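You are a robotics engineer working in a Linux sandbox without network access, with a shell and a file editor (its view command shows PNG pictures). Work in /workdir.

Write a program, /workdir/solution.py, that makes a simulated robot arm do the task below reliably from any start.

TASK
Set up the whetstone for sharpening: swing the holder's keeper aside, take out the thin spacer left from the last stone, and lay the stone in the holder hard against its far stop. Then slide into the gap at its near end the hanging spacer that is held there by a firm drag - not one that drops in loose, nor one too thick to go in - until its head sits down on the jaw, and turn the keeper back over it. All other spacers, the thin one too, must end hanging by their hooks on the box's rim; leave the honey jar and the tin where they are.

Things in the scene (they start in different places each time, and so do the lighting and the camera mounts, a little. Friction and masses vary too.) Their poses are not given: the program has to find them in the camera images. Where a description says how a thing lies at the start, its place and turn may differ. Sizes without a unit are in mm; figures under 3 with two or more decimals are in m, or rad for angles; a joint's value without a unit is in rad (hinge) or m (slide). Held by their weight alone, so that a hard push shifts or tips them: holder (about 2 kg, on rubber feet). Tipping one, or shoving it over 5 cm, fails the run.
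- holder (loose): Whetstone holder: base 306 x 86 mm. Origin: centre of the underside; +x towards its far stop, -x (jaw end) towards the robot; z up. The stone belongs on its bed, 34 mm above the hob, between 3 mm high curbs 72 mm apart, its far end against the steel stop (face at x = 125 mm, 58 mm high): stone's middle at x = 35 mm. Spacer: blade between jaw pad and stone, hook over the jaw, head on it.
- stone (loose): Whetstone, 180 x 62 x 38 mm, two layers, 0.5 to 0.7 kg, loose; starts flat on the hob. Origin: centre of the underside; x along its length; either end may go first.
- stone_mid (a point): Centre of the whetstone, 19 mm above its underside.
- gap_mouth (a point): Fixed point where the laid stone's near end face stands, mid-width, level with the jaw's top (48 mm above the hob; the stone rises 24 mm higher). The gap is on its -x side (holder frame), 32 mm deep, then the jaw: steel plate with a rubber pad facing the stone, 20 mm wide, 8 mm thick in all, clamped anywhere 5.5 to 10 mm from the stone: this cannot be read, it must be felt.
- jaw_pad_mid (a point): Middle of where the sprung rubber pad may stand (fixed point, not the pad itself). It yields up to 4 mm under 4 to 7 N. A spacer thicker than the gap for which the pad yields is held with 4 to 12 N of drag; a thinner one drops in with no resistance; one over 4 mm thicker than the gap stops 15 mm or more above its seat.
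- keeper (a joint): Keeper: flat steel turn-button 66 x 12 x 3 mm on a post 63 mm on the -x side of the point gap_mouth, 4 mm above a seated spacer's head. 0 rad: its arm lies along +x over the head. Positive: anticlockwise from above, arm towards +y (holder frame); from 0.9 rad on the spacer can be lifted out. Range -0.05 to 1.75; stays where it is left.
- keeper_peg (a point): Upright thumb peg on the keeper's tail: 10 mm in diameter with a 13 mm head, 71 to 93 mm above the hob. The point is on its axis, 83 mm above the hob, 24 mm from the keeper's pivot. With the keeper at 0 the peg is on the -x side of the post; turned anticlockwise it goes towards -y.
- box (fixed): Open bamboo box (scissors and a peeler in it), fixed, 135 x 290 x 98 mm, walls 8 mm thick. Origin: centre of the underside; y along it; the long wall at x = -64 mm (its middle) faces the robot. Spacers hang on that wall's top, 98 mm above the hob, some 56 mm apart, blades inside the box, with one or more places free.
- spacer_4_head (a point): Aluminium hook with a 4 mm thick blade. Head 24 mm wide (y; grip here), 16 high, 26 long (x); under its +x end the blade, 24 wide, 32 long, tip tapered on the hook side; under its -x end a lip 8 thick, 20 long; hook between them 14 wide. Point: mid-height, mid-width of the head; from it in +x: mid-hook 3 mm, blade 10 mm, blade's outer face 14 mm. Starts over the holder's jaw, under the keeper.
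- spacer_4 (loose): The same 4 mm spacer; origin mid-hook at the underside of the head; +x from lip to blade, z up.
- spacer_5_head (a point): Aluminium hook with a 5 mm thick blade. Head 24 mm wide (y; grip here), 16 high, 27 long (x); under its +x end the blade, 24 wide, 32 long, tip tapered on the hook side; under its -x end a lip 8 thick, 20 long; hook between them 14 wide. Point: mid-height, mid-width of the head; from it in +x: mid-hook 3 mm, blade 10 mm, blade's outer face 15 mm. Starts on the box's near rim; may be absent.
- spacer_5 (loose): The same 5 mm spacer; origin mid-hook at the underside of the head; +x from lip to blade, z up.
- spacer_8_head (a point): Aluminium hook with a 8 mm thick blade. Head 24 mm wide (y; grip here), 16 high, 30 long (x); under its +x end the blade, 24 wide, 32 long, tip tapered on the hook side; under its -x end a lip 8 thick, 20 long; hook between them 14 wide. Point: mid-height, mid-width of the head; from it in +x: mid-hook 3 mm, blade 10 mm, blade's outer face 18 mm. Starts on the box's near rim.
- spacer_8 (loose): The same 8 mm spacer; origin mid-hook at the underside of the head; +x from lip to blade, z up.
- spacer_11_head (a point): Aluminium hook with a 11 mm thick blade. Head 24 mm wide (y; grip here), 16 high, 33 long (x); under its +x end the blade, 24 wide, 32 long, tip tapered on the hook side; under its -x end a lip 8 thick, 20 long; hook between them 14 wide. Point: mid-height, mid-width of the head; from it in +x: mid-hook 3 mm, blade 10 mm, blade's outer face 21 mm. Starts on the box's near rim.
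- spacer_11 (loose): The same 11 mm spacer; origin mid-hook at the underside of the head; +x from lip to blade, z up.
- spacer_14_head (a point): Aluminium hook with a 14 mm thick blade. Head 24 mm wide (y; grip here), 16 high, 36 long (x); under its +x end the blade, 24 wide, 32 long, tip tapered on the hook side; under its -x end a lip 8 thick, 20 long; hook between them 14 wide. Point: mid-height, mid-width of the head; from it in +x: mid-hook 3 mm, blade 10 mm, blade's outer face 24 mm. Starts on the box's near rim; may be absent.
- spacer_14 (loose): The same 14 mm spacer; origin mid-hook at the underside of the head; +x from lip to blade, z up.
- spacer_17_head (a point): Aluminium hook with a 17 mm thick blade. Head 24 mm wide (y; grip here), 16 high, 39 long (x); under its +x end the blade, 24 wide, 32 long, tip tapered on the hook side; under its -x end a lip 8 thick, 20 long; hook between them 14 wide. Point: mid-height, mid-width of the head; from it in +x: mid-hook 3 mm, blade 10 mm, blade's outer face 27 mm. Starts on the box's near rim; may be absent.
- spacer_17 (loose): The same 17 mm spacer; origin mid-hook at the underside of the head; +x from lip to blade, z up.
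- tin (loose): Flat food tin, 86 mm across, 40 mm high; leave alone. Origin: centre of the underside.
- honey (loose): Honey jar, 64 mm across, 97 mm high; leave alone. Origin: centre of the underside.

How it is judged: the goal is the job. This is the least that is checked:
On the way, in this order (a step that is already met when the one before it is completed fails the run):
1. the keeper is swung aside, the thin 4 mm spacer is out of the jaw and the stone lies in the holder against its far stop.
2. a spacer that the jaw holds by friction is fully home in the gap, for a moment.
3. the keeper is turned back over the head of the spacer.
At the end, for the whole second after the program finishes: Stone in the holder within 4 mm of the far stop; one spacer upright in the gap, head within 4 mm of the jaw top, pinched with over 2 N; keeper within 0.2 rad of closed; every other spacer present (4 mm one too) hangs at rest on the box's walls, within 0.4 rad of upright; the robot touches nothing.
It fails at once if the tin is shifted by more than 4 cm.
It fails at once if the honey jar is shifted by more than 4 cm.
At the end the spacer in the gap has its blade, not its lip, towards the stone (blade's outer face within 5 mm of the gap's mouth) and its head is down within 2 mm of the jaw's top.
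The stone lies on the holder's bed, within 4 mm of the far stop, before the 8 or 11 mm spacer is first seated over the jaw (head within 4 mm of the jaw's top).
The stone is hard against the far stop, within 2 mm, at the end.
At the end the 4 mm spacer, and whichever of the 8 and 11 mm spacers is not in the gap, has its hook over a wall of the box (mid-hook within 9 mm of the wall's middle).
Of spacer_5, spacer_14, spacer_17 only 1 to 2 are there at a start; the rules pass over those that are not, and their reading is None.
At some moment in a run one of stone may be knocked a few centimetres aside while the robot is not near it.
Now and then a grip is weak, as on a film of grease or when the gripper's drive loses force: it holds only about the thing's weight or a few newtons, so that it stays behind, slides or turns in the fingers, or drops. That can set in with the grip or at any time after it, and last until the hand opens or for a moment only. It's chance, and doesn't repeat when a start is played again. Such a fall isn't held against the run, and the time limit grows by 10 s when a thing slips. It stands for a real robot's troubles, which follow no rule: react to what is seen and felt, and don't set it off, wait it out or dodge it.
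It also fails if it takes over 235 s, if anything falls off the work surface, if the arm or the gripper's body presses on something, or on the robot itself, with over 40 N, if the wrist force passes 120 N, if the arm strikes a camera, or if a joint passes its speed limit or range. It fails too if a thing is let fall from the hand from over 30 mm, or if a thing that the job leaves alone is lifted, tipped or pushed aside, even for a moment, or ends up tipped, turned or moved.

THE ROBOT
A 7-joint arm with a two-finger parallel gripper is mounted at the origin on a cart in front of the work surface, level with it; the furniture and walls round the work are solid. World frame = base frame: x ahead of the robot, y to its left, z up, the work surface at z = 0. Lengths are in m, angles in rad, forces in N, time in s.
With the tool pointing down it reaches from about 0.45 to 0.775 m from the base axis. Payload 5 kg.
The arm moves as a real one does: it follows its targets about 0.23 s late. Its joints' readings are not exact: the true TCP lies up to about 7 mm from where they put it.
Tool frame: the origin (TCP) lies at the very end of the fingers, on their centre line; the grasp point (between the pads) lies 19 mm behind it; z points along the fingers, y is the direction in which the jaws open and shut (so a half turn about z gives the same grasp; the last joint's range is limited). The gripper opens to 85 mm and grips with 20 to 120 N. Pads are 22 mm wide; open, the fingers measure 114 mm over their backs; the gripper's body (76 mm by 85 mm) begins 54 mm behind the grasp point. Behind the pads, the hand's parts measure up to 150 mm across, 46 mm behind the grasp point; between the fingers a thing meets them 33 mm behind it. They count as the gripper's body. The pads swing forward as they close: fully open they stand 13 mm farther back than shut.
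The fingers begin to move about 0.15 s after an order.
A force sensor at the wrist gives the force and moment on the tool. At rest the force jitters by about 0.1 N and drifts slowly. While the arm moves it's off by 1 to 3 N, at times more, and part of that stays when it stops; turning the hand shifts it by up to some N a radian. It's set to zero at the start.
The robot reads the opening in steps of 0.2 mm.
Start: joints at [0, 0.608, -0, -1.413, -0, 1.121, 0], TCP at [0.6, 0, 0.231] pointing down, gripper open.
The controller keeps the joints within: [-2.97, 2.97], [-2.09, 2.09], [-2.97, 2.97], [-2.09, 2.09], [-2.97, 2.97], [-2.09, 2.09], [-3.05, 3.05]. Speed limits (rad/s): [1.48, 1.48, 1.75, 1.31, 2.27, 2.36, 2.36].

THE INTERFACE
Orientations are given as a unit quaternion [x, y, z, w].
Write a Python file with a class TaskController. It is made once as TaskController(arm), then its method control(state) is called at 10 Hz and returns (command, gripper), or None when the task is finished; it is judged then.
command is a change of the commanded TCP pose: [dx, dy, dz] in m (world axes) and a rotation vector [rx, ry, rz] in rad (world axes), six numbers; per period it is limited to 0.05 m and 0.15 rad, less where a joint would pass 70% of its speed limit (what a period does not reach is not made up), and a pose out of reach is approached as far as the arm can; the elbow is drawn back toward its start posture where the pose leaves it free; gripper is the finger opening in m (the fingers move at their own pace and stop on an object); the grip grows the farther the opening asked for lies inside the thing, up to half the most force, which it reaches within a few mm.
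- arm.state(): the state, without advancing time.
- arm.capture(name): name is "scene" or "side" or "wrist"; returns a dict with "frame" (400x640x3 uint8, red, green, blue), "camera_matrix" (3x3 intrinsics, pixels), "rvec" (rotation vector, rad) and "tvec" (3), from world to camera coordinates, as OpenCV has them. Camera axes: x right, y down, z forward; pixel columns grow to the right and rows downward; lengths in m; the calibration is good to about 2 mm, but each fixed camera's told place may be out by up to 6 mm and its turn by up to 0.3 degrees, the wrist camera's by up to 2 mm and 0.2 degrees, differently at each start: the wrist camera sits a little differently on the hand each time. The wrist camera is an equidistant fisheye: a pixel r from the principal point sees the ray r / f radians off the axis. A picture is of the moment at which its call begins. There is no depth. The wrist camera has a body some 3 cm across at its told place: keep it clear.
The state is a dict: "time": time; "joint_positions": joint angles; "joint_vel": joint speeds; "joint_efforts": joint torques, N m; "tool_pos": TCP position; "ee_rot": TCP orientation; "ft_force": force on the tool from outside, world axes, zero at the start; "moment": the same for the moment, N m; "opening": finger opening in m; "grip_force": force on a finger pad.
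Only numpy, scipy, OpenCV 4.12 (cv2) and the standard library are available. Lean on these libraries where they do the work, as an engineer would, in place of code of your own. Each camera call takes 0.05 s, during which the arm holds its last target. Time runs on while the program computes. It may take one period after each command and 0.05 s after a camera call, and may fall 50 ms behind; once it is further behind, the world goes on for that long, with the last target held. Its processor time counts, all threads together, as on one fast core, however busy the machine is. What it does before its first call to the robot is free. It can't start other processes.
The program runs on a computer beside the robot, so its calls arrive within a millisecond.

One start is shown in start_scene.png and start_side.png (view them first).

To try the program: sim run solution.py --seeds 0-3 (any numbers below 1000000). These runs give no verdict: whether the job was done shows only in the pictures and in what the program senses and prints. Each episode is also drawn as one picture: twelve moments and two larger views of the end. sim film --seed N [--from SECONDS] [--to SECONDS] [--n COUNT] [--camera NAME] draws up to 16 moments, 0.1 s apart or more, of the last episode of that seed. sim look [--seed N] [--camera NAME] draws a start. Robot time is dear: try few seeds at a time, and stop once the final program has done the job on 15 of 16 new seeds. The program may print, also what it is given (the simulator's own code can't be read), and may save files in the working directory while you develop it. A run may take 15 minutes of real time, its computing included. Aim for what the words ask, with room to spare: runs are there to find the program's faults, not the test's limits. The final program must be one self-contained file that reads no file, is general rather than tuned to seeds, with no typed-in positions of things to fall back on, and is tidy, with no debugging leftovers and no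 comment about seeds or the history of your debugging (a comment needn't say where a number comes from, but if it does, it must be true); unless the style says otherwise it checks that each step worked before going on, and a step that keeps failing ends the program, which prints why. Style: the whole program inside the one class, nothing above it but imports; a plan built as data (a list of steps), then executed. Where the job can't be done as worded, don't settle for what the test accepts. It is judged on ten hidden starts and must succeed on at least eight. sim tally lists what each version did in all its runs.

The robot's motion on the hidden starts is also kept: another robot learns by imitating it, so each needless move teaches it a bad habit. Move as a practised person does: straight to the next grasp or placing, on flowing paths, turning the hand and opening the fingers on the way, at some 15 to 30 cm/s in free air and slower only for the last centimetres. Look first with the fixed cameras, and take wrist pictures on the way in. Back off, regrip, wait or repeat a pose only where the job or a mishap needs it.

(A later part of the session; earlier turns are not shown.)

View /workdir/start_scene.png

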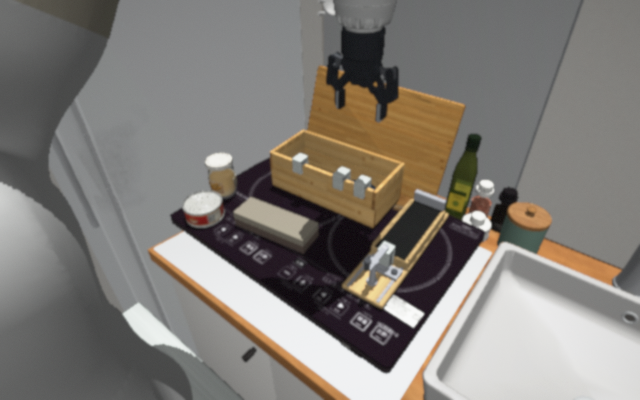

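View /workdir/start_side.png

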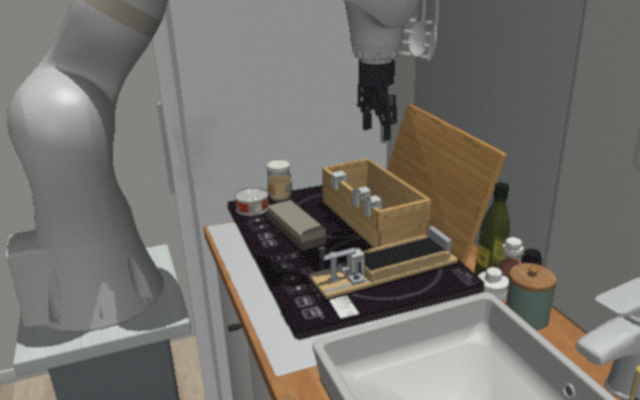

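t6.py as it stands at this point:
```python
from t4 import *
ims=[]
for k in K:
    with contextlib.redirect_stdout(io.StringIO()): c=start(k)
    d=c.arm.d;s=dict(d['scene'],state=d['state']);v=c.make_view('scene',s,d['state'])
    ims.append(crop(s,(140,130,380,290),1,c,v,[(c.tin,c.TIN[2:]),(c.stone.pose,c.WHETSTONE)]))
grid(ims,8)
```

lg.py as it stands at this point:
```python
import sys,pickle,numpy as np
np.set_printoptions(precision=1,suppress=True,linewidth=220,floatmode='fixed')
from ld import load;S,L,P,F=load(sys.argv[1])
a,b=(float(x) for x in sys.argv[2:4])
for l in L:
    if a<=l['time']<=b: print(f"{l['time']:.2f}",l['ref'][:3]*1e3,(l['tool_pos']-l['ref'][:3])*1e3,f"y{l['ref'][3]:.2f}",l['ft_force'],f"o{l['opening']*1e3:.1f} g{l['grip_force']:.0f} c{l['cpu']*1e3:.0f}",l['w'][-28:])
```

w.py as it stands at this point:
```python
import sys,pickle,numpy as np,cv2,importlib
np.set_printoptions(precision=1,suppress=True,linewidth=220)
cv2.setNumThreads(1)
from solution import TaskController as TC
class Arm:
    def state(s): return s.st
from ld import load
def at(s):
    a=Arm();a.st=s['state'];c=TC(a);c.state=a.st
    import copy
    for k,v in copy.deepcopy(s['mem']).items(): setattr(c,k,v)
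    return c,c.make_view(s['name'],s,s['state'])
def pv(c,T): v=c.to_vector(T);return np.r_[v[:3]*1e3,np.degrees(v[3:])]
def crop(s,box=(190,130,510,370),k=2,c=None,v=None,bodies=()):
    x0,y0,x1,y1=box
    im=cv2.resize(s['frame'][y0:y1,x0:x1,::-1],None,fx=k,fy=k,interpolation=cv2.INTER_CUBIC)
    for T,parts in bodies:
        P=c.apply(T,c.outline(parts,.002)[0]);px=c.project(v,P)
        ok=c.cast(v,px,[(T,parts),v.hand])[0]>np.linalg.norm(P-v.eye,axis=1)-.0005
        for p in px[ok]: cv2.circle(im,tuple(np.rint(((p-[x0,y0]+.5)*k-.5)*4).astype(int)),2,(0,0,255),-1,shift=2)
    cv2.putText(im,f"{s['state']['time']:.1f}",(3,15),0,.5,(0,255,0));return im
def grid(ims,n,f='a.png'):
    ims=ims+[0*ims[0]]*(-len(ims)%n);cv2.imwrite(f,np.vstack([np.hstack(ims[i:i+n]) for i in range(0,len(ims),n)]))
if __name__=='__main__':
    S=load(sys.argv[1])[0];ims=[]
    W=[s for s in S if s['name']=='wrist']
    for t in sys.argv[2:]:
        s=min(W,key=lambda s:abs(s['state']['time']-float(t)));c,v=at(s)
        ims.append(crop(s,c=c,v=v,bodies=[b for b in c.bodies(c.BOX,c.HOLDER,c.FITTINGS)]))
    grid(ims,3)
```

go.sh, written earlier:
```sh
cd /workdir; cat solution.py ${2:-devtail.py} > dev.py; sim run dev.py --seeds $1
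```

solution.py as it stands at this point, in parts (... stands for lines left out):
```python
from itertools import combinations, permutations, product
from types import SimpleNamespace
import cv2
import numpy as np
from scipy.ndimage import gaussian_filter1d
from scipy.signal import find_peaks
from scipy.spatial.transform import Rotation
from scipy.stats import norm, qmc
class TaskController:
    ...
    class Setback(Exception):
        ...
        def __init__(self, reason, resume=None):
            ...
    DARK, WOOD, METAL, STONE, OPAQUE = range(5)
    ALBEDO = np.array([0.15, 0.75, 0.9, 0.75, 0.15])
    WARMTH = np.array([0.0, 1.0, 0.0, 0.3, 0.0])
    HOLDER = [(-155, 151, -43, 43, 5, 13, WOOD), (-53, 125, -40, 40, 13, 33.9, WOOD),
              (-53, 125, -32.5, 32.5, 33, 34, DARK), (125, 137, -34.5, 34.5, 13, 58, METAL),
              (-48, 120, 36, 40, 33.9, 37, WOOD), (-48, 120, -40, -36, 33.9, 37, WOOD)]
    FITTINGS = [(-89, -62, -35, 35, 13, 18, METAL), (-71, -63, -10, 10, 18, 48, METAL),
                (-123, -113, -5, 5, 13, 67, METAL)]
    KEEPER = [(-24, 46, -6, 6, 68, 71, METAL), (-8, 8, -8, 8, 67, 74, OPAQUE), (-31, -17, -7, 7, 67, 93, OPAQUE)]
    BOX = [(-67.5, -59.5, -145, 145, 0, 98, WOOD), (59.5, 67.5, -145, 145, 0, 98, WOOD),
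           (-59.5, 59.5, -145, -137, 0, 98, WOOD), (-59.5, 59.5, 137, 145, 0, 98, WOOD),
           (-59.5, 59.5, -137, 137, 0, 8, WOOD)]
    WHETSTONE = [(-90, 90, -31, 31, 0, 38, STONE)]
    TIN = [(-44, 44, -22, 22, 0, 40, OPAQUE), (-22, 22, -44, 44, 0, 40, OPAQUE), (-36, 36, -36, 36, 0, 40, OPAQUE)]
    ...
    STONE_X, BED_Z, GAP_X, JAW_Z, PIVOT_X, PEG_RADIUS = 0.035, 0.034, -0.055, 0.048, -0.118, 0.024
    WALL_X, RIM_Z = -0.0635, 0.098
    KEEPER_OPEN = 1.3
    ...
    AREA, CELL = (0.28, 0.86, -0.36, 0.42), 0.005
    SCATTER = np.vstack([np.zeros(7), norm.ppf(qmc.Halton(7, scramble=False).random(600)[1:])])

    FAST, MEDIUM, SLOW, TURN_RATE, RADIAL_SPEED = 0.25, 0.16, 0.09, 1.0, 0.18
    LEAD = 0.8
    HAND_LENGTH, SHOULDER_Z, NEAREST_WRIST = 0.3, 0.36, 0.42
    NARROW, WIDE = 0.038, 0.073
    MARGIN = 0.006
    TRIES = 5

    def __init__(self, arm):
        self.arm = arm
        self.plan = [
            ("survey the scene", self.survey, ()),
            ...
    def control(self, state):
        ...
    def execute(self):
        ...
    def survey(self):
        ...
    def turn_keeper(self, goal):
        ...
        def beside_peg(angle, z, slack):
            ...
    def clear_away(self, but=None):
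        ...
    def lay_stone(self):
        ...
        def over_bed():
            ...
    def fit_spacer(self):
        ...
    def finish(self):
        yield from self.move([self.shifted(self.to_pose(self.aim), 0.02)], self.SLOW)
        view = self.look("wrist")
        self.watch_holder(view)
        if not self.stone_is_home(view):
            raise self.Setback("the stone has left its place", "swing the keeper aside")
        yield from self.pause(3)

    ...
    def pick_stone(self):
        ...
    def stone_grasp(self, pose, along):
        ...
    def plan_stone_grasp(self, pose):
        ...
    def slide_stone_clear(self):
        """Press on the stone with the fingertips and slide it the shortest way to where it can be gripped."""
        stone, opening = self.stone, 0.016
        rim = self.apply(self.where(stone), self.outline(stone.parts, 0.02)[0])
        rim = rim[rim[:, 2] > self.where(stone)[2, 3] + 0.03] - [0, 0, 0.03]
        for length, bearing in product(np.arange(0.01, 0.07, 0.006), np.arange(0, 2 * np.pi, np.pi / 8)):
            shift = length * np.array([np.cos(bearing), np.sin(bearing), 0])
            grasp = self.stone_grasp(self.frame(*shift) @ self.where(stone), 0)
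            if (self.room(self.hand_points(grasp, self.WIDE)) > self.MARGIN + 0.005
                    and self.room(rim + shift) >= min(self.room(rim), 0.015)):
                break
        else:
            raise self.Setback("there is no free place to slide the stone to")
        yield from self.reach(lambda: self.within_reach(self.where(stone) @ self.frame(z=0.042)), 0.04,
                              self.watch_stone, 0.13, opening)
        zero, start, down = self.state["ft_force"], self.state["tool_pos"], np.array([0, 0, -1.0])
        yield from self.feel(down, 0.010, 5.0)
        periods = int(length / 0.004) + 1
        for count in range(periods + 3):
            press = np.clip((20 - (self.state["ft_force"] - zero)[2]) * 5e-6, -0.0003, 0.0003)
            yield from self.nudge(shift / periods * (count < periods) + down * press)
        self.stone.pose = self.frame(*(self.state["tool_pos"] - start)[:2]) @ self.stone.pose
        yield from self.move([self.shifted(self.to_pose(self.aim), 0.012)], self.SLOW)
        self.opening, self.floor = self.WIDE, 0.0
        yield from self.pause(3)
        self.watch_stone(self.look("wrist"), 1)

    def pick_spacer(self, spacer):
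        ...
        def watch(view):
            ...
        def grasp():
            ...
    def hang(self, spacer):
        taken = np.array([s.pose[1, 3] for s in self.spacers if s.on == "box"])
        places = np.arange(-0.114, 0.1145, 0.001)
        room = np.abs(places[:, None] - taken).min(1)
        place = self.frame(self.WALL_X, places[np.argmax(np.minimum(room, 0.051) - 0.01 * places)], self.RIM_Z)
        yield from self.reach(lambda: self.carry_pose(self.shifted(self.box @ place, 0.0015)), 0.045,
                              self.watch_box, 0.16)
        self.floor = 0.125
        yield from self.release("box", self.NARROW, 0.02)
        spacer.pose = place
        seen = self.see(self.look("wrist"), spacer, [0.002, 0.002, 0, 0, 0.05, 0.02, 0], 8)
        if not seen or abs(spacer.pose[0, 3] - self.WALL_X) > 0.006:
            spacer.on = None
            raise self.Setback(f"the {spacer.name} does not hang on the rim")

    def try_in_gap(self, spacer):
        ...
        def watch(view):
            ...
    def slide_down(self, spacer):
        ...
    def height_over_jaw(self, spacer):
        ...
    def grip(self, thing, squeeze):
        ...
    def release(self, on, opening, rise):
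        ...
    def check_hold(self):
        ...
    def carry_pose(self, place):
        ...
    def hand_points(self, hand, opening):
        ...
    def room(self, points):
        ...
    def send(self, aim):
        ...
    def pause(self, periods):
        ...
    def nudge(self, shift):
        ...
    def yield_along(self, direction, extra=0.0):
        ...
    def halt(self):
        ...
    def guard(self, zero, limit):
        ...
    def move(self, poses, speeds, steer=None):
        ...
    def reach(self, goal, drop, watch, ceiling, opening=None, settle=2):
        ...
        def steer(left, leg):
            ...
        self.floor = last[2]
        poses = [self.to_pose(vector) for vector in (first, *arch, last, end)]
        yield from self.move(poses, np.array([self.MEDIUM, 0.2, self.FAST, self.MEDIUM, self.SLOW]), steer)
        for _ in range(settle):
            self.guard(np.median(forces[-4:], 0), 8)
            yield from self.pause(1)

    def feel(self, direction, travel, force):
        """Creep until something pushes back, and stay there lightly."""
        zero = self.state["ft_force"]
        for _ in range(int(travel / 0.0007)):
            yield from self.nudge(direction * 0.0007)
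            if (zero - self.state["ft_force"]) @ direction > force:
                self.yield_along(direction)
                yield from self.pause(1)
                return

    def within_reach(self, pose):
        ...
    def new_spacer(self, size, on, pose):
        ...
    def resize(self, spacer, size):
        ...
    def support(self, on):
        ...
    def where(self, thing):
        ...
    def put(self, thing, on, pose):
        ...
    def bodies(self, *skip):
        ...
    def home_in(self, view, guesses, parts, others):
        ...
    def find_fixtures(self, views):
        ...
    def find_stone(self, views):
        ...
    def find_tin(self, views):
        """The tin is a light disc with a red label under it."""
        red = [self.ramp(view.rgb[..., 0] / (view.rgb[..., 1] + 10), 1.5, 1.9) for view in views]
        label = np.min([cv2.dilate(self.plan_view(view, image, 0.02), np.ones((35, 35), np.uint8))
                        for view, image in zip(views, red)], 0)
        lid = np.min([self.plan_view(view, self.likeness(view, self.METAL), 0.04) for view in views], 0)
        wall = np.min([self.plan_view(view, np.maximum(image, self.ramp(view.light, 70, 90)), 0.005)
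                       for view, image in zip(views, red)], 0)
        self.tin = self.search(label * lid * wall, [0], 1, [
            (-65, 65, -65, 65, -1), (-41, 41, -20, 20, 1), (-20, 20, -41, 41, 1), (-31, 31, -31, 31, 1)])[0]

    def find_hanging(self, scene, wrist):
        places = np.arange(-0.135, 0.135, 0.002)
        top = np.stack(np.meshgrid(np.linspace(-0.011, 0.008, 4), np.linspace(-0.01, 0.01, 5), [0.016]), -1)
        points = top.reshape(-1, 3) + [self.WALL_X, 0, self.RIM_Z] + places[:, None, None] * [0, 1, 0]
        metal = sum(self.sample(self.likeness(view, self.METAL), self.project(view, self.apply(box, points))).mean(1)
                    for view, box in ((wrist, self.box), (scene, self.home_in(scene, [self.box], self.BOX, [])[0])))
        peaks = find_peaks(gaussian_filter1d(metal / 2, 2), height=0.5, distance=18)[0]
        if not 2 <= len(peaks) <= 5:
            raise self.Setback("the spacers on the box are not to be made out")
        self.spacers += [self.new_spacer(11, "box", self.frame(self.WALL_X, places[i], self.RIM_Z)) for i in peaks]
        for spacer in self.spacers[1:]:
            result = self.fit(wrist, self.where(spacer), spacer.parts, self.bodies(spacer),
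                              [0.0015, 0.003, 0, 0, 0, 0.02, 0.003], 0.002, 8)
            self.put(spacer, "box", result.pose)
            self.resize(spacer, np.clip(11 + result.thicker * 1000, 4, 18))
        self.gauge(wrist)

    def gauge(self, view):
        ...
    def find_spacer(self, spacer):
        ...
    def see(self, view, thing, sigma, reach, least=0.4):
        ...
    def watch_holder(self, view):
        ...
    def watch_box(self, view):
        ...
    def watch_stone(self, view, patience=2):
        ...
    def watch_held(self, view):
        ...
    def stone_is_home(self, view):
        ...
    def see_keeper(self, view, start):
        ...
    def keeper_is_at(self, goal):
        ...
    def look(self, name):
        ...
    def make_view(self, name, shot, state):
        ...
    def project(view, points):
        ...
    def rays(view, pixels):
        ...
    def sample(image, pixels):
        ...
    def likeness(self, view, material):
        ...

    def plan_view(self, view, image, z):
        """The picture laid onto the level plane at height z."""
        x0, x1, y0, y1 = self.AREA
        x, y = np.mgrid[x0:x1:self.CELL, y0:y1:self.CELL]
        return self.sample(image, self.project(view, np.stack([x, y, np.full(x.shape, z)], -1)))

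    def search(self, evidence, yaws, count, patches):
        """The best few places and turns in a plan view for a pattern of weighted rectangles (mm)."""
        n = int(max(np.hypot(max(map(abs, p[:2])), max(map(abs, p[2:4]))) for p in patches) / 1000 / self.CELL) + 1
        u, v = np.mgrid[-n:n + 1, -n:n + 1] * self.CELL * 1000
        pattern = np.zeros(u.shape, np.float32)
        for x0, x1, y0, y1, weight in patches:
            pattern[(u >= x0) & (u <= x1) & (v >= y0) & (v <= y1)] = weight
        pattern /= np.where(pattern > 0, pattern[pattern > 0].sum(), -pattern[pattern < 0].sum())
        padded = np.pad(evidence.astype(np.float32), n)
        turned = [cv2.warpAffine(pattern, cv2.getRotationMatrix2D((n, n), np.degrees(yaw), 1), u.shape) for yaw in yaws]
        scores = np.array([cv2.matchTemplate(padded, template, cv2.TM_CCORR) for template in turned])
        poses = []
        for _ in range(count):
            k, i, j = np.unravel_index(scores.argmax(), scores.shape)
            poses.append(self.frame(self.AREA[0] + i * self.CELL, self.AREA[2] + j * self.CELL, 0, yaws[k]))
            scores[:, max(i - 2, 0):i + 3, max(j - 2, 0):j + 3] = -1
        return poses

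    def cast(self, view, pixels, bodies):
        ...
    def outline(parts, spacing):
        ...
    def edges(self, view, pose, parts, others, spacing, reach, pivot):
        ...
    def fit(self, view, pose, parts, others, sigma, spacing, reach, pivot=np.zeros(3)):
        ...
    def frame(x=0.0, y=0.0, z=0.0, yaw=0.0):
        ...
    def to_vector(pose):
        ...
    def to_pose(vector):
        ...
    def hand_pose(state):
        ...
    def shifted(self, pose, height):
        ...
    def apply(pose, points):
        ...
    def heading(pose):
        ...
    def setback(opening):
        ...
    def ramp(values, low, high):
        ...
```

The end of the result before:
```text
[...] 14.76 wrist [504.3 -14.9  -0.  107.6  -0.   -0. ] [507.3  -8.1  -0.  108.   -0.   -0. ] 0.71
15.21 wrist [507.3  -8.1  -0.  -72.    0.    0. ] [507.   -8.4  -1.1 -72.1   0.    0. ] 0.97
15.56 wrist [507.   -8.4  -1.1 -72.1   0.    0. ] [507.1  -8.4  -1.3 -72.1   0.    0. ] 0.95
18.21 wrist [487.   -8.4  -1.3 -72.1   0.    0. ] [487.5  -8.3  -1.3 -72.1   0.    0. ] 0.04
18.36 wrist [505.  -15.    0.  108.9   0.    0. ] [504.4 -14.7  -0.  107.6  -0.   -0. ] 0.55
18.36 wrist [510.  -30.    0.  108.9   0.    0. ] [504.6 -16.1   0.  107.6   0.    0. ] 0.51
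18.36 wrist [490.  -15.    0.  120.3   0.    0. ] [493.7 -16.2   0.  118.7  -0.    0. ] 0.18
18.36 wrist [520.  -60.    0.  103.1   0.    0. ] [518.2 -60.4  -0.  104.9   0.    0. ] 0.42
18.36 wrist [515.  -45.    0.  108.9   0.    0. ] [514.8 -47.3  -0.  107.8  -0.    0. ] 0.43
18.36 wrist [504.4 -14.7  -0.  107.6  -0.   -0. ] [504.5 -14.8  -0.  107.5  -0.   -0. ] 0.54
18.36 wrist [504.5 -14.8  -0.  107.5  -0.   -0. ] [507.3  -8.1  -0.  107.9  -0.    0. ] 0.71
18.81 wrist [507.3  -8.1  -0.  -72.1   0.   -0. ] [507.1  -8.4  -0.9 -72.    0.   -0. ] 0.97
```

```bash
cd /workdir; cat > ed.py <<'E'
s=open('solution.py').read()
def rep(a,b,new):
    global s
    i=s.index(a);j=s.index(b,i);s=s[:i]+new+s[j:]
def r(a,b):
    global s
    assert s.count(a)==1,(a,s.count(a));s=s.replace(a,b)
def save(): open('solution.py','w').write(s)
E
python3 - <<'E'
from ed import *
rep("        periods = int(length / 0.004) + 1","        self.stone.pose = self.frame(*(self","""        periods = int(length / 0.003) + 1
        for count in range(periods + 3):
            press = np.clip((34 - (self.state["ft_force"] - zero)[2]) * 8e-6, -0.0003, 0.0003)
            yield from self.nudge(shift / periods * (count < periods) + down * press)
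""")
r("yield from self.feel(down, 0.010, 5.0)","yield from self.feel(down, 0.010, 5.0, 0.0005)")
r("def feel(self, direction, travel, force):","def feel(self, direction, travel, force, press=0.0):")
r("""                self.yield_along(direction)
                yield from self.pause(1)""","""                self.yield_along(direction, press)
                yield from self.pause(1)""")
r("""        yield from self.move([self.shifted(self.to_pose(self.aim), 0.012)], self.SLOW)
        self.opening, self.floor = self.WIDE, 0.0
        yield from self.pause(3)
""","""        yield from self.move([self.shifted(self.to_pose(self.aim), 0.02)], self.SLOW)
        self.opening, self.floor = self.WIDE, 0.0
        yield from self.pause(2)
""")
r("self.frame(z=0.042)), 0.04,","self.frame(z=0.041)), 0.04,")
r("""        place = self.frame(self.WALL_X, places[np.argmax(np.minimum(room, 0.051) - 0.01 * places)], self.RIM_Z)
""","""        merit = np.minimum(room, 0.051) - 0.01 * places
        if self.stone.on == "hob":
            x, y, _ = self.apply(np.linalg.inv(self.box), self.stone.pose[:3, 3])
            merit -= 0.003 * (self.WALL_X - x < 0.1) * (np.abs(places - y) < 0.045)
        place = self.frame(self.WALL_X, places[np.argmax(merit)], self.RIM_Z)
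""")
r("MARGIN = 0.006","MARGIN = 0.005")
rep("        lid = np.min([self.plan_view(view, self.likeness(view, self.METAL), 0.04)","    def find_hanging",'''        lid = np.min([self.plan_view(view, self.likeness(view, self.METAL), 0.04) for view in views], 0)
        solid = np.min([self.plan_view(view, self.ramp(view.rgb[..., 0], 70, 90), z)
                        for view in views for z in (0.01, 0.038)], 0)
        self.tin = self.search(solid * (1 + lid) / 2, [0], 1, [
            (-70, 70, -70, 70, -1), (-48, 48, -48, 48, 0), (-41, 41, -20, 20, 1), (-20, 20, -41, 41, 1),
            (-31, 31, -31, 31, 1)], label)[0]

''')
r("np.ones((35, 35), np.uint8)","np.ones((21, 21), np.uint8)")
r("def search(self, evidence, yaws, count, patches):","def search(self, evidence, yaws, count, patches, allowed=1.0):")
r("for template in turned])\n","for template in turned]) * allowed\n")
save()
E
python3 t6.py; sh go.sh 7,37,10
```

View /workdir/a.png

```text
seed 7: ran (30.59 s, 0.24 s of it while the program computed)
  peaks (forces smoothed over 0.04 s; joint_speed as a share of its limit): {'wrist_N': 40.03, 'joint_speed': 0.41}
  printed:
    log 30828
    fix 0.8021 0.8121 0.7928
    stone 0.643
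    keeper 1.2366 0.7234
    14.4 s, lay the stone: the stone is not where it was
    stone 0.5167
    18.1 s, lay the stone: the stone is not where it was
    stone 0.5334
    21.8 s, lay the stone: the stone is not where it was
    stone 0.5247
    25.4 s, lay the stone: the stone is not where it was
    stone 0.5239
    29.1 s, lay the stone: the stone is not where it was
    Giving up: could not lay the stone.
seed 37: ran (27.14 s, 0.54 s of it while the program computed)
  peaks (forces smoothed over 0.04 s; joint_speed as a share of its limit): {'wrist_N': 63.92, 'joint_speed': 0.41}
  printed:
    log 31375
    fix 0.8853 0.8124 0.8279
    stone 0.5794
    keeper 1.2299 0.766
    13.6 s, lay the stone: the stone is not where it was
    stone 0.5334
    16.6 s, lay the stone: the stone is not where it was
    stone 0.5444
    19.6 s, lay the stone: the stone is not where it was
    stone 0.5443
    22.6 s, lay the stone: the stone is not where it was
    stone 0.5478
    25.6 s, lay the stone: the stone is not where it was
    Giving up: could not lay the stone.
seed 10: ran (34.5 s, 0.45 s of it while the program computed)
  peaks (forces smoothed over 0.04 s; joint_speed as a share of its limit): {'wrist_N': 52.38, 'joint_speed': 0.45}
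  printed:
    log 31276
    fix 0.8058 0.7854 0.7737
    stone 0.5399
    keeper 1.1615 0.6188
    slid 6.6333 0.4448 0.7248 [-0.0018  0.0015  0.0005  0.0014  0.1135  0.0002]
    slid 7.3333 0.5579 0.9815 [ 0.0013  0.0005 -0.0017  0.0008 -0.0902 -0.    ]
    stone 0.4643
    13.3 s, lay the stone: the stone is not where it was
    stone 0.601
    gap 8 held 5.0006 False 0.0002
    keeper 0.0252 0.8871
seed 7 drawn, picture: /workdir/pics/film_73_7.png
seed 10 drawn, picture: /workdir/pics/film_73_10.png
seed 37 drawn, picture: /workdir/pics/film_73_37.png
3 run
```

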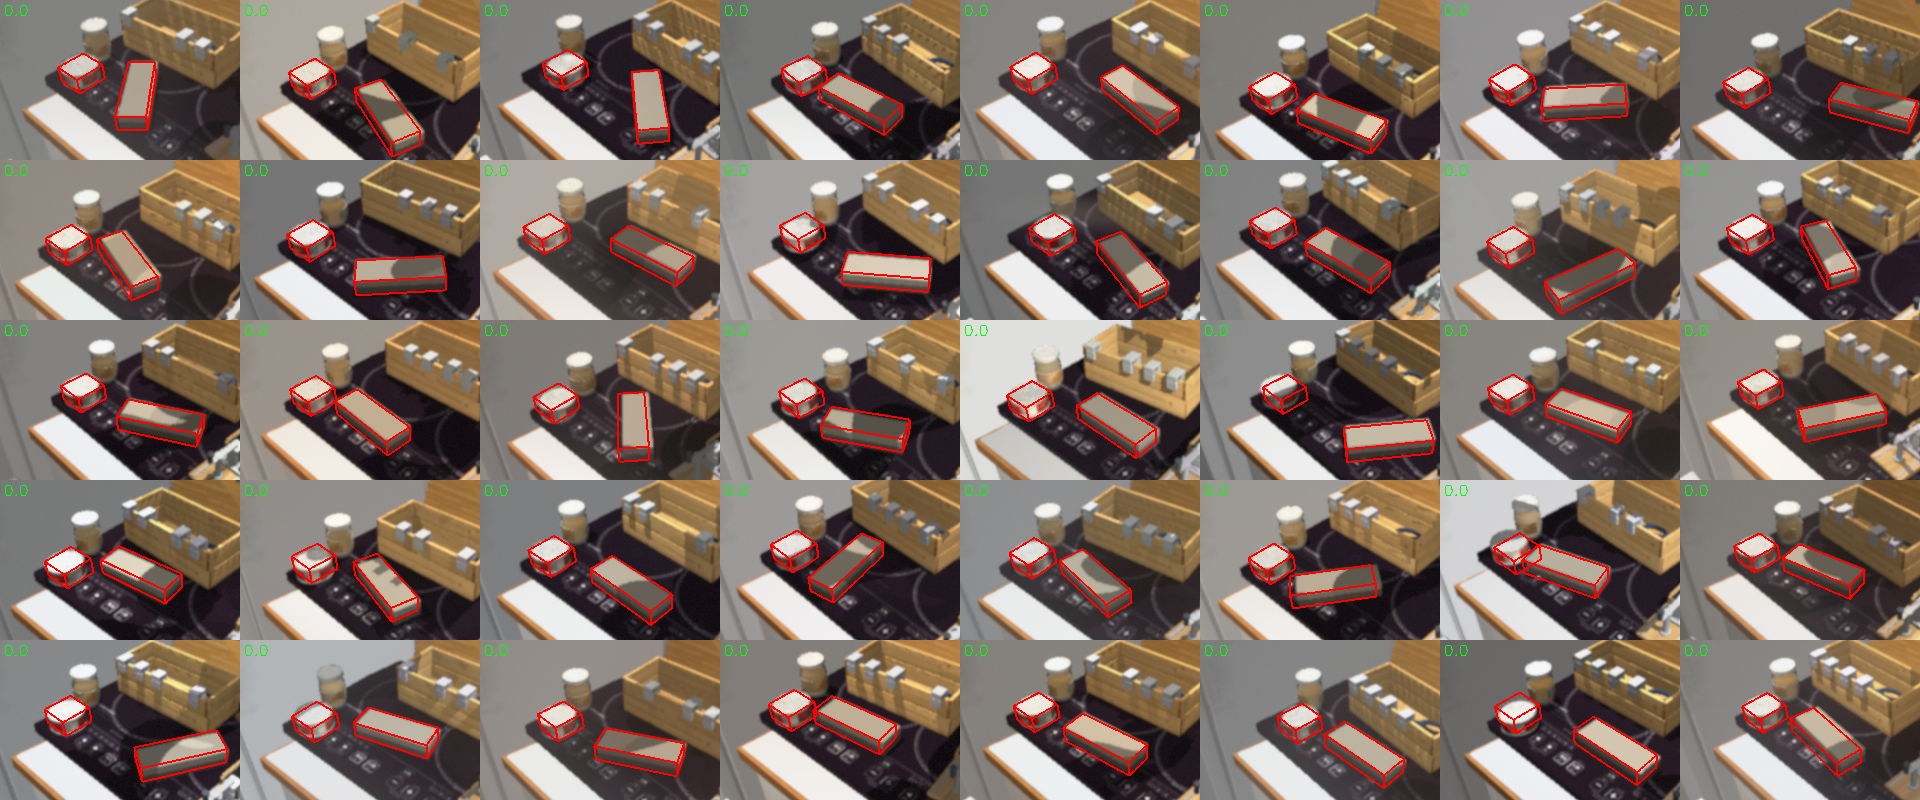

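```bash
cd /workdir; python3 lg.py 30828 12.5 14.2 | cut -c1-135;  python3 lg.py 31375 12 13.4 | cut -c1-135; python3 lg.py 31276 4.5 7.5| cut -c1-135;python3 lg.py 31276 11.8 13| cut -c1-135; python3 w.py 31276 5.2 6.3 6.63 7 7.33 7.7
```

View /workdir/a.png

```text
12.54 [506.9  -8.6  35.9] [-0.0 -0.0  2.4] y-1.26 [-0.2 -0.5 -0.0] o16.0 g0 c0 slide_stone_clear/feel/nudge
12.64 [506.9  -8.6  35.2] [-0.0 -0.0  2.4] y-1.26 [-0.0 -0.2 -0.0] o16.0 g0 c0 slide_stone_clear/feel/nudge
12.74 [506.9  -8.6  36.4] [-0.0 -0.0  0.5] y-1.26 [-1.6 -0.3 10.1] o16.0 g5 c0 slide_stone_clear/feel/pause
12.84 [504.2  -8.6  36.4] [ 2.8 -0.0  0.4] y-1.26 [-6.9  0.0 30.1] o16.0 g15 c0 tone/slide_stone_clear/nudge
12.94 [501.4  -8.6  36.3] [ 5.5 -0.0  0.5] y-1.26 [-4.8 -0.0 27.4] o16.0 g14 c0 tone/slide_stone_clear/nudge
13.04 [498.7  -8.6  36.2] [ 8.0 -0.0  0.6] y-1.26 [ 4.1  0.1 17.3] o16.0 g9 c0 tone/slide_stone_clear/nudge
13.14 [495.9  -8.6  36.0] [ 9.7 -0.0  0.8] y-1.26 [ 9.4 -0.3 11.7] o16.0 g6 c0 tone/slide_stone_clear/nudge
13.24 [493.2  -8.6  35.9] [10.3 -0.0  1.0] y-1.26 [ 9.5  0.1 13.1] o16.0 g7 c0 tone/slide_stone_clear/nudge
13.34 [490.4  -8.6  35.7] [10.7 -0.1  1.1] y-1.26 [11.1 -0.3 15.1] o16.0 g8 c0 tone/slide_stone_clear/nudge
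13.44 [487.7  -8.6  35.6] [11.2 -0.1  1.3] y-1.26 [12.0 -0.0 17.5] o16.0 g8 c0 tone/slide_stone_clear/nudge
13.54 [484.9  -8.6  35.5] [11.6 -0.1  1.3] y-1.26 [18.8 -0.4 22.4] o16.0 g11 c1 tone/slide_stone_clear/nudge
13.64 [484.9  -8.6  35.5] [ 9.2 -0.1  1.4] y-1.26 [20.5 -1.2 29.6] o16.0 g15 c1 tone/slide_stone_clear/nudge
13.74 [484.9  -8.6  35.4] [ 6.7 -0.1  1.3] y-1.26 [19.3 -2.3 32.4] o16.0 g15 c0 tone/slide_stone_clear/nudge
13.84 [484.9  -8.6  35.5] [ 4.9 -0.2  1.3] y-1.26 [20.7 -2.0 35.1] o16.0 g18 c0 tone/slide_stone_clear/nudge
13.94 [484.9  -8.6  42.1] [ 4.5 -0.3 -5.2] y-1.26 [24.1 -2.6 32.1] o16.0 g16 c0 stone/slide_stone_clear/move
14.04 [484.9  -8.6  48.8] [  3.0  -0.2 -11.8] y-1.26 [12.3 -0.6 16.9] o16.0 g8 c0 stone/slide_stone_clear/move
14.14 [484.9  -8.6  55.5] [  0.3  -0.0 -17.6] y-1.26 [-0.7 -0.4 -0.6] o16.0 g0 c0 stone/slide_stone_clear/move
12.04 [430.7  45.6  36.7] [-0.0 -0.0  3.3] y-1.54 [ 0.9  0.3 -0.4] o16.0 g0 c0 slide_stone_clear/feel/nudge
12.14 [430.7  45.6  36.0] [-0.0 -0.0  2.5] y-1.54 [0.8 0.3 0.1] o16.0 g0 c0 slide_stone_clear/feel/nudge
12.24 [430.7  45.6  35.3] [-0.0 -0.0  2.4] y-1.54 [ 0.6  0.3 -0.1] o16.0 g0 c0 slide_stone_clear/feel/nudge
12.34 [430.7  45.6  36.5] [-0.0 -0.0  0.5] y-1.54 [-0.7  0.3  8.3] o16.0 g4 c0 slide_stone_clear/feel/pause
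12.44 [428.2  45.6  36.6] [2.6 0.0 0.3] y-1.54 [-6.3 -0.7 37.4] o16.0 g19 c0 tone/slide_stone_clear/nudge
12.54 [425.7  45.6  36.6] [5.0 0.0 0.3] y-1.54 [-4.5 -0.6 34.6] o16.0 g17 c1 tone/slide_stone_clear/nudge
12.64 [423.2  45.6  36.5] [ 7.3 -0.0  0.4] y-1.54 [ 3.3 -0.1 23.1] o16.0 g12 c0 tone/slide_stone_clear/nudge
12.74 [420.7  45.6  36.3] [ 9.1 -0.0  0.6] y-1.54 [13.2  0.2 14.1] o16.0 g7 c0 tone/slide_stone_clear/nudge
12.84 [420.7  45.6  36.2] [ 7.2 -0.0  0.8] y-1.54 [ 8.7  0.5 11.3] o16.0 g6 c0 tone/slide_stone_clear/nudge
12.94 [420.7  45.6  36.0] [ 5.1 -0.0  1.0] y-1.54 [10.5  0.6 14.0] o16.0 g7 c0 tone/slide_stone_clear/nudge
13.04 [420.7  45.6  35.9] [ 3.8 -0.0  1.1] y-1.54 [18.3  0.1 21.0] o16.0 g10 c0 tone/slide_stone_clear/nudge
13.14 [420.7  45.6  42.6] [ 3.3  0.0 -5.5] y-1.54 [19.6  0.3 24.7] o16.0 g12 c0 stone/slide_stone_clear/move
13.24 [420.7  45.6  49.2] [  2.3   0.0 -12.1] y-1.54 [6.8 0.3 7.3] o16.0 g4 c0 stone/slide_stone_clear/move
13.34 [420.7  45.6  55.9] [  0.2   0.0 -17.6] y-1.54 [ 0.7  0.3 -0.8] o16.0 g0 c0 stone/slide_stone_clear/move
4.53 [ 472.8 -175.2  104.4] [-24.2 -13.2  -0.2] y0.07 [-0.9 -0.6  0.2] o38.0 g0 c44 _away/pick_spacer/reach/move
4.68 [ 480.2 -171.2  104.5] [-22.4 -12.2  -0.3] y-0.02 [-0.6 -0.5 -0.2] o38.0 g0 c0 _away/pick_spacer/reach/move
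4.78 [ 483.5 -169.5   91.7] [-19.5 -10.6  12.5] y-0.07 [-0.7 -0.1 -0.5] o38.0 g0 c0 _away/pick_spacer/reach/move
4.88 [ 486.3 -168.1   77.5] [-15.7  -8.5  26.1] y-0.09 [-0.1  0.7  0.3] o38.0 g0 c47 _away/pick_spacer/reach/move
5.03 [ 486.3 -168.1   68.8] [-7.7 -4.1 30.2] y-0.09 [-0.6 -0.9  0.9] o38.0 g0 c0 _away/pick_spacer/reach/move
5.13 [ 486.3 -168.1   60.0] [-3.9 -2.1 32.1] y-0.09 [-0.5 -0.2  0.3] o38.0 g0 c0 _away/pick_spacer/reach/move
5.23 [ 486.7 -167.8   51.3] [-2.0 -1.2 31.2] y-0.09 [-0.1 -0.2 -0.1] o38.0 g0 c47 _away/pick_spacer/reach/move
5.38 [ 486.7 -167.8   51.3] [-0.4 -0.4 17.9] y-0.09 [ 0.5 -0.0 -0.3] o38.0 g0 c0 away/pick_spacer/reach/pause
5.48 [ 486.7 -167.8   51.3] [-0.2 -0.3 10.7] y-0.09 [ 0.1  0.0 -0.3] o38.0 g0 c0 away/pick_spacer/reach/pause
5.58 [ 486.7 -167.8   51.3] [-0.1 -0.1  5.1] y-0.09 [-0.3  0.2 -0.4] o38.0 g0 c0 _away/pick_spacer/grip/pause
5.68 [ 486.7 -167.8   51.3] [-0.1 -0.0  1.8] y-0.09 [-0.1 -0.1 -0.4] o38.0 g0 c0 _away/pick_spacer/grip/pause
5.78 [ 486.7 -167.8   51.3] [-0.0 -0.0  0.6] y-0.09 [-0.0 -0.0 -0.2] o32.0 g0 c1 _away/pick_spacer/grip/pause
5.88 [ 486.7 -167.8   67.1] [  0.0   0.0 -15.4] y-0.09 [-2.3  1.4 10.9] o22.9 g36 c3 clear_away/hang/reach/move
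5.98 [ 486.7 -167.8   82.9] [ -0.0   0.0 -30.5] y-0.09 [-0.1  0.2 -1.5] o22.9 g36 c0 clear_away/hang/reach/move
6.08 [ 487.0 -167.5   99.2] [ -0.4  -0.3 -42.7] y-0.09 [-0.2  0.2 -1.6] o22.9 g36 c0 clear_away/hang/reach/move
6.18 [ 489.2 -164.9  118.7] [ -2.5  -3.0 -53.1] y-0.08 [-0.5 -0.7 -2.2] o22.9 g36 c0 clear_away/hang/reach/move
6.28 [ 491.4 -162.3  138.1] [ -4.3  -5.4 -59.1] y-0.08 [-0.0 -1.0 -1.7] o22.9 g36 c143 clear_away/hang/reach/move
6.43 [ 493.6 -159.7  157.5] [ -5.3  -6.9 -57.1] y-0.08 [-0.6 -0.7 -0.8] o22.9 g36 c0 clear_away/hang/reach/move
6.53 [ 508.0 -142.7  159.9] [-18.4 -22.4 -44.2] y-0.05 [-0.4  0.1 -1.6] o22.9 g36 c0 clear_away/hang/reach/move
6.63 [ 524.7 -124.2  159.6] [-32.4 -38.1 -27.6] y-0.02 [-0.0 -0.1 -0.4] o22.9 g36 c168 clear_away/hang/reach/move
6.78 [ 541.1 -105.5  159.3] [-41.6 -48.4  -9.2] y0.01 [-0.6 -1.3  0.4] o22.9 g36 c0 clear_away/hang/reach/move
6.88 [557.5 -86.7 159.1] [-49.0 -57.1  -2.6] y0.04 [-0.7 -1.2  0.5] o22.9 g36 c0 clear_away/hang/reach/move
6.98 [572.3 -69.4 157.8] [-50.7 -59.8   0.8] y0.06 [ 0.1 -0.2 -0.5] o22.9 g36 c163 clear_away/hang/reach/move
7.13 [578.8 -61.8 146.4] [-37.1 -44.5  12.6] y0.08 [-0.1 -0.3 -1.1] o22.9 g36 c0 clear_away/hang/reach/move
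7.23 [578.8 -61.8 137.5] [-24.3 -29.9  20.6] y0.08 [ 0.4 -1.0 -0.5] o22.9 g36 c0 clear_away/hang/reach/move
7.33 [577.7 -62.8 130.6] [-12.1 -15.7  24.1] y0.07 [0.6 0.6 0.4] o22.9 g36 c113 clear_away/hang/reach/move
7.48 [577.7 -62.8 121.7] [-2.3 -3.4 24.8] y0.07 [-0.0  0.9 -0.4] o22.9 g36 c0 clear_away/hang/reach/move
11.81 [490.6  45.9  35.3] [-0.0 -0.0  2.4] y-1.48 [ 0.2  0.2 -0.0] o16.0 g0 c0 slide_stone_clear/feel/nudge
11.91 [490.6  45.9  34.6] [-0.0 -0.0  2.4] y-1.48 [0.2 0.2 0.3] o16.0 g0 c1 slide_stone_clear/feel/nudge
12.01 [490.6  45.9  36.2] [ 0.1 -0.0  0.5] y-1.48 [-7.5 -0.5 37.7] o16.0 g19 c0 slide_stone_clear/feel/pause
12.11 [488.3  46.9  36.3] [ 2.4 -0.9  0.2] y-1.48 [-11.7  -1.0  53.2] o16.0 g27 c0 tone/slide_stone_clear/nudge
12.21 [486.0  47.8  36.4] [ 4.7 -1.9  0.2] y-1.48 [-8.6 -2.0 44.7] o16.0 g22 c0 tone/slide_stone_clear/nudge
12.31 [483.7  48.8  36.4] [ 6.8 -2.8  0.3] y-1.48 [ 0.1 -5.7 29.9] o16.0 g15 c0 tone/slide_stone_clear/nudge
12.41 [481.4  49.7  36.3] [ 8.4 -3.5  0.5] y-1.48 [ 8.9 -3.9 15.6] o16.0 g8 c0 tone/slide_stone_clear/nudge
12.51 [481.4  49.7  36.1] [ 6.6 -2.4  0.7] y-1.48 [ 8.7 -3.0 12.6] o16.0 g6 c1 tone/slide_stone_clear/nudge
12.61 [481.4  49.7  35.9] [ 4.6 -1.5  0.9] y-1.48 [ 8.4 -3.6 13.0] o16.0 g7 c0 tone/slide_stone_clear/nudge
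12.71 [481.4  49.7  35.8] [ 3.1 -0.9  1.1] y-1.48 [13.1 -6.3 16.8] o16.0 g9 c0 tone/slide_stone_clear/nudge
12.81 [481.4  49.7  42.5] [ 2.5 -0.6 -5.6] y-1.48 [13.9 -6.9 19.7] o16.0 g10 c1 stone/slide_stone_clear/move
12.91 [481.4  49.7  49.1] [  1.7  -0.3 -12.1] y-1.48 [ 7.1 -1.1  8.7] o16.0 g4 c0 stone/slide_stone_clear/move
```

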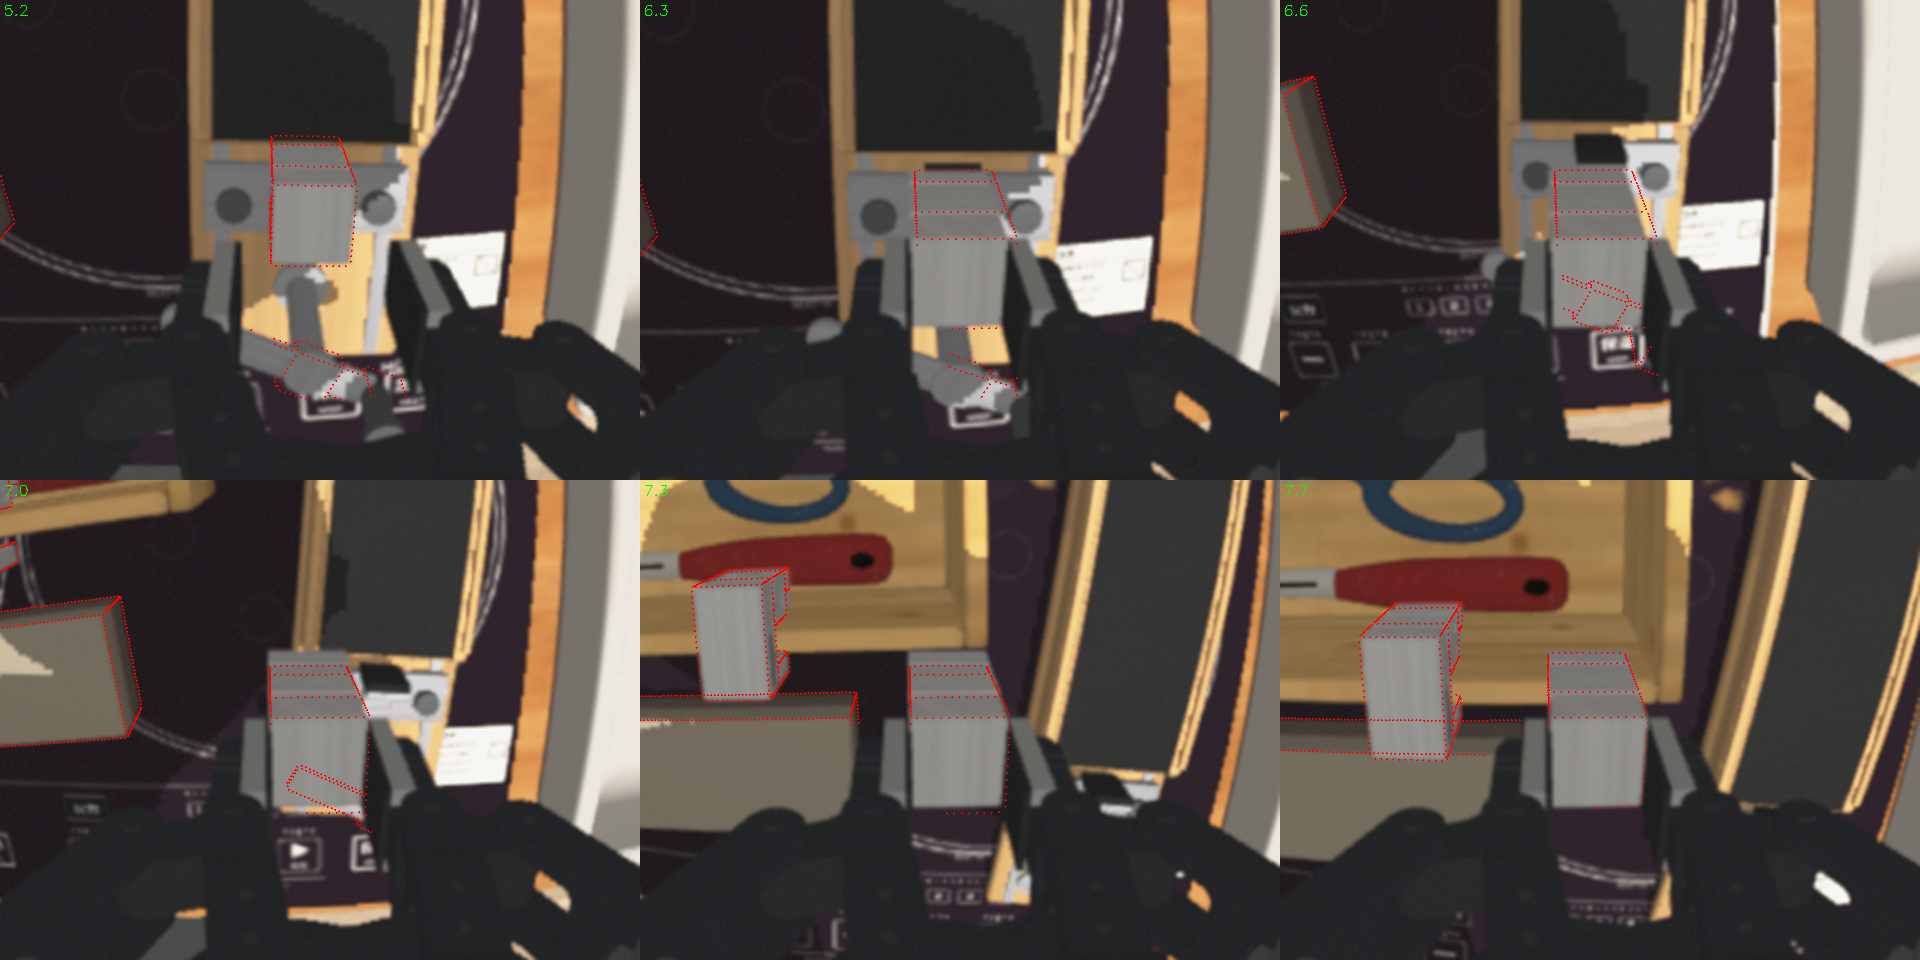

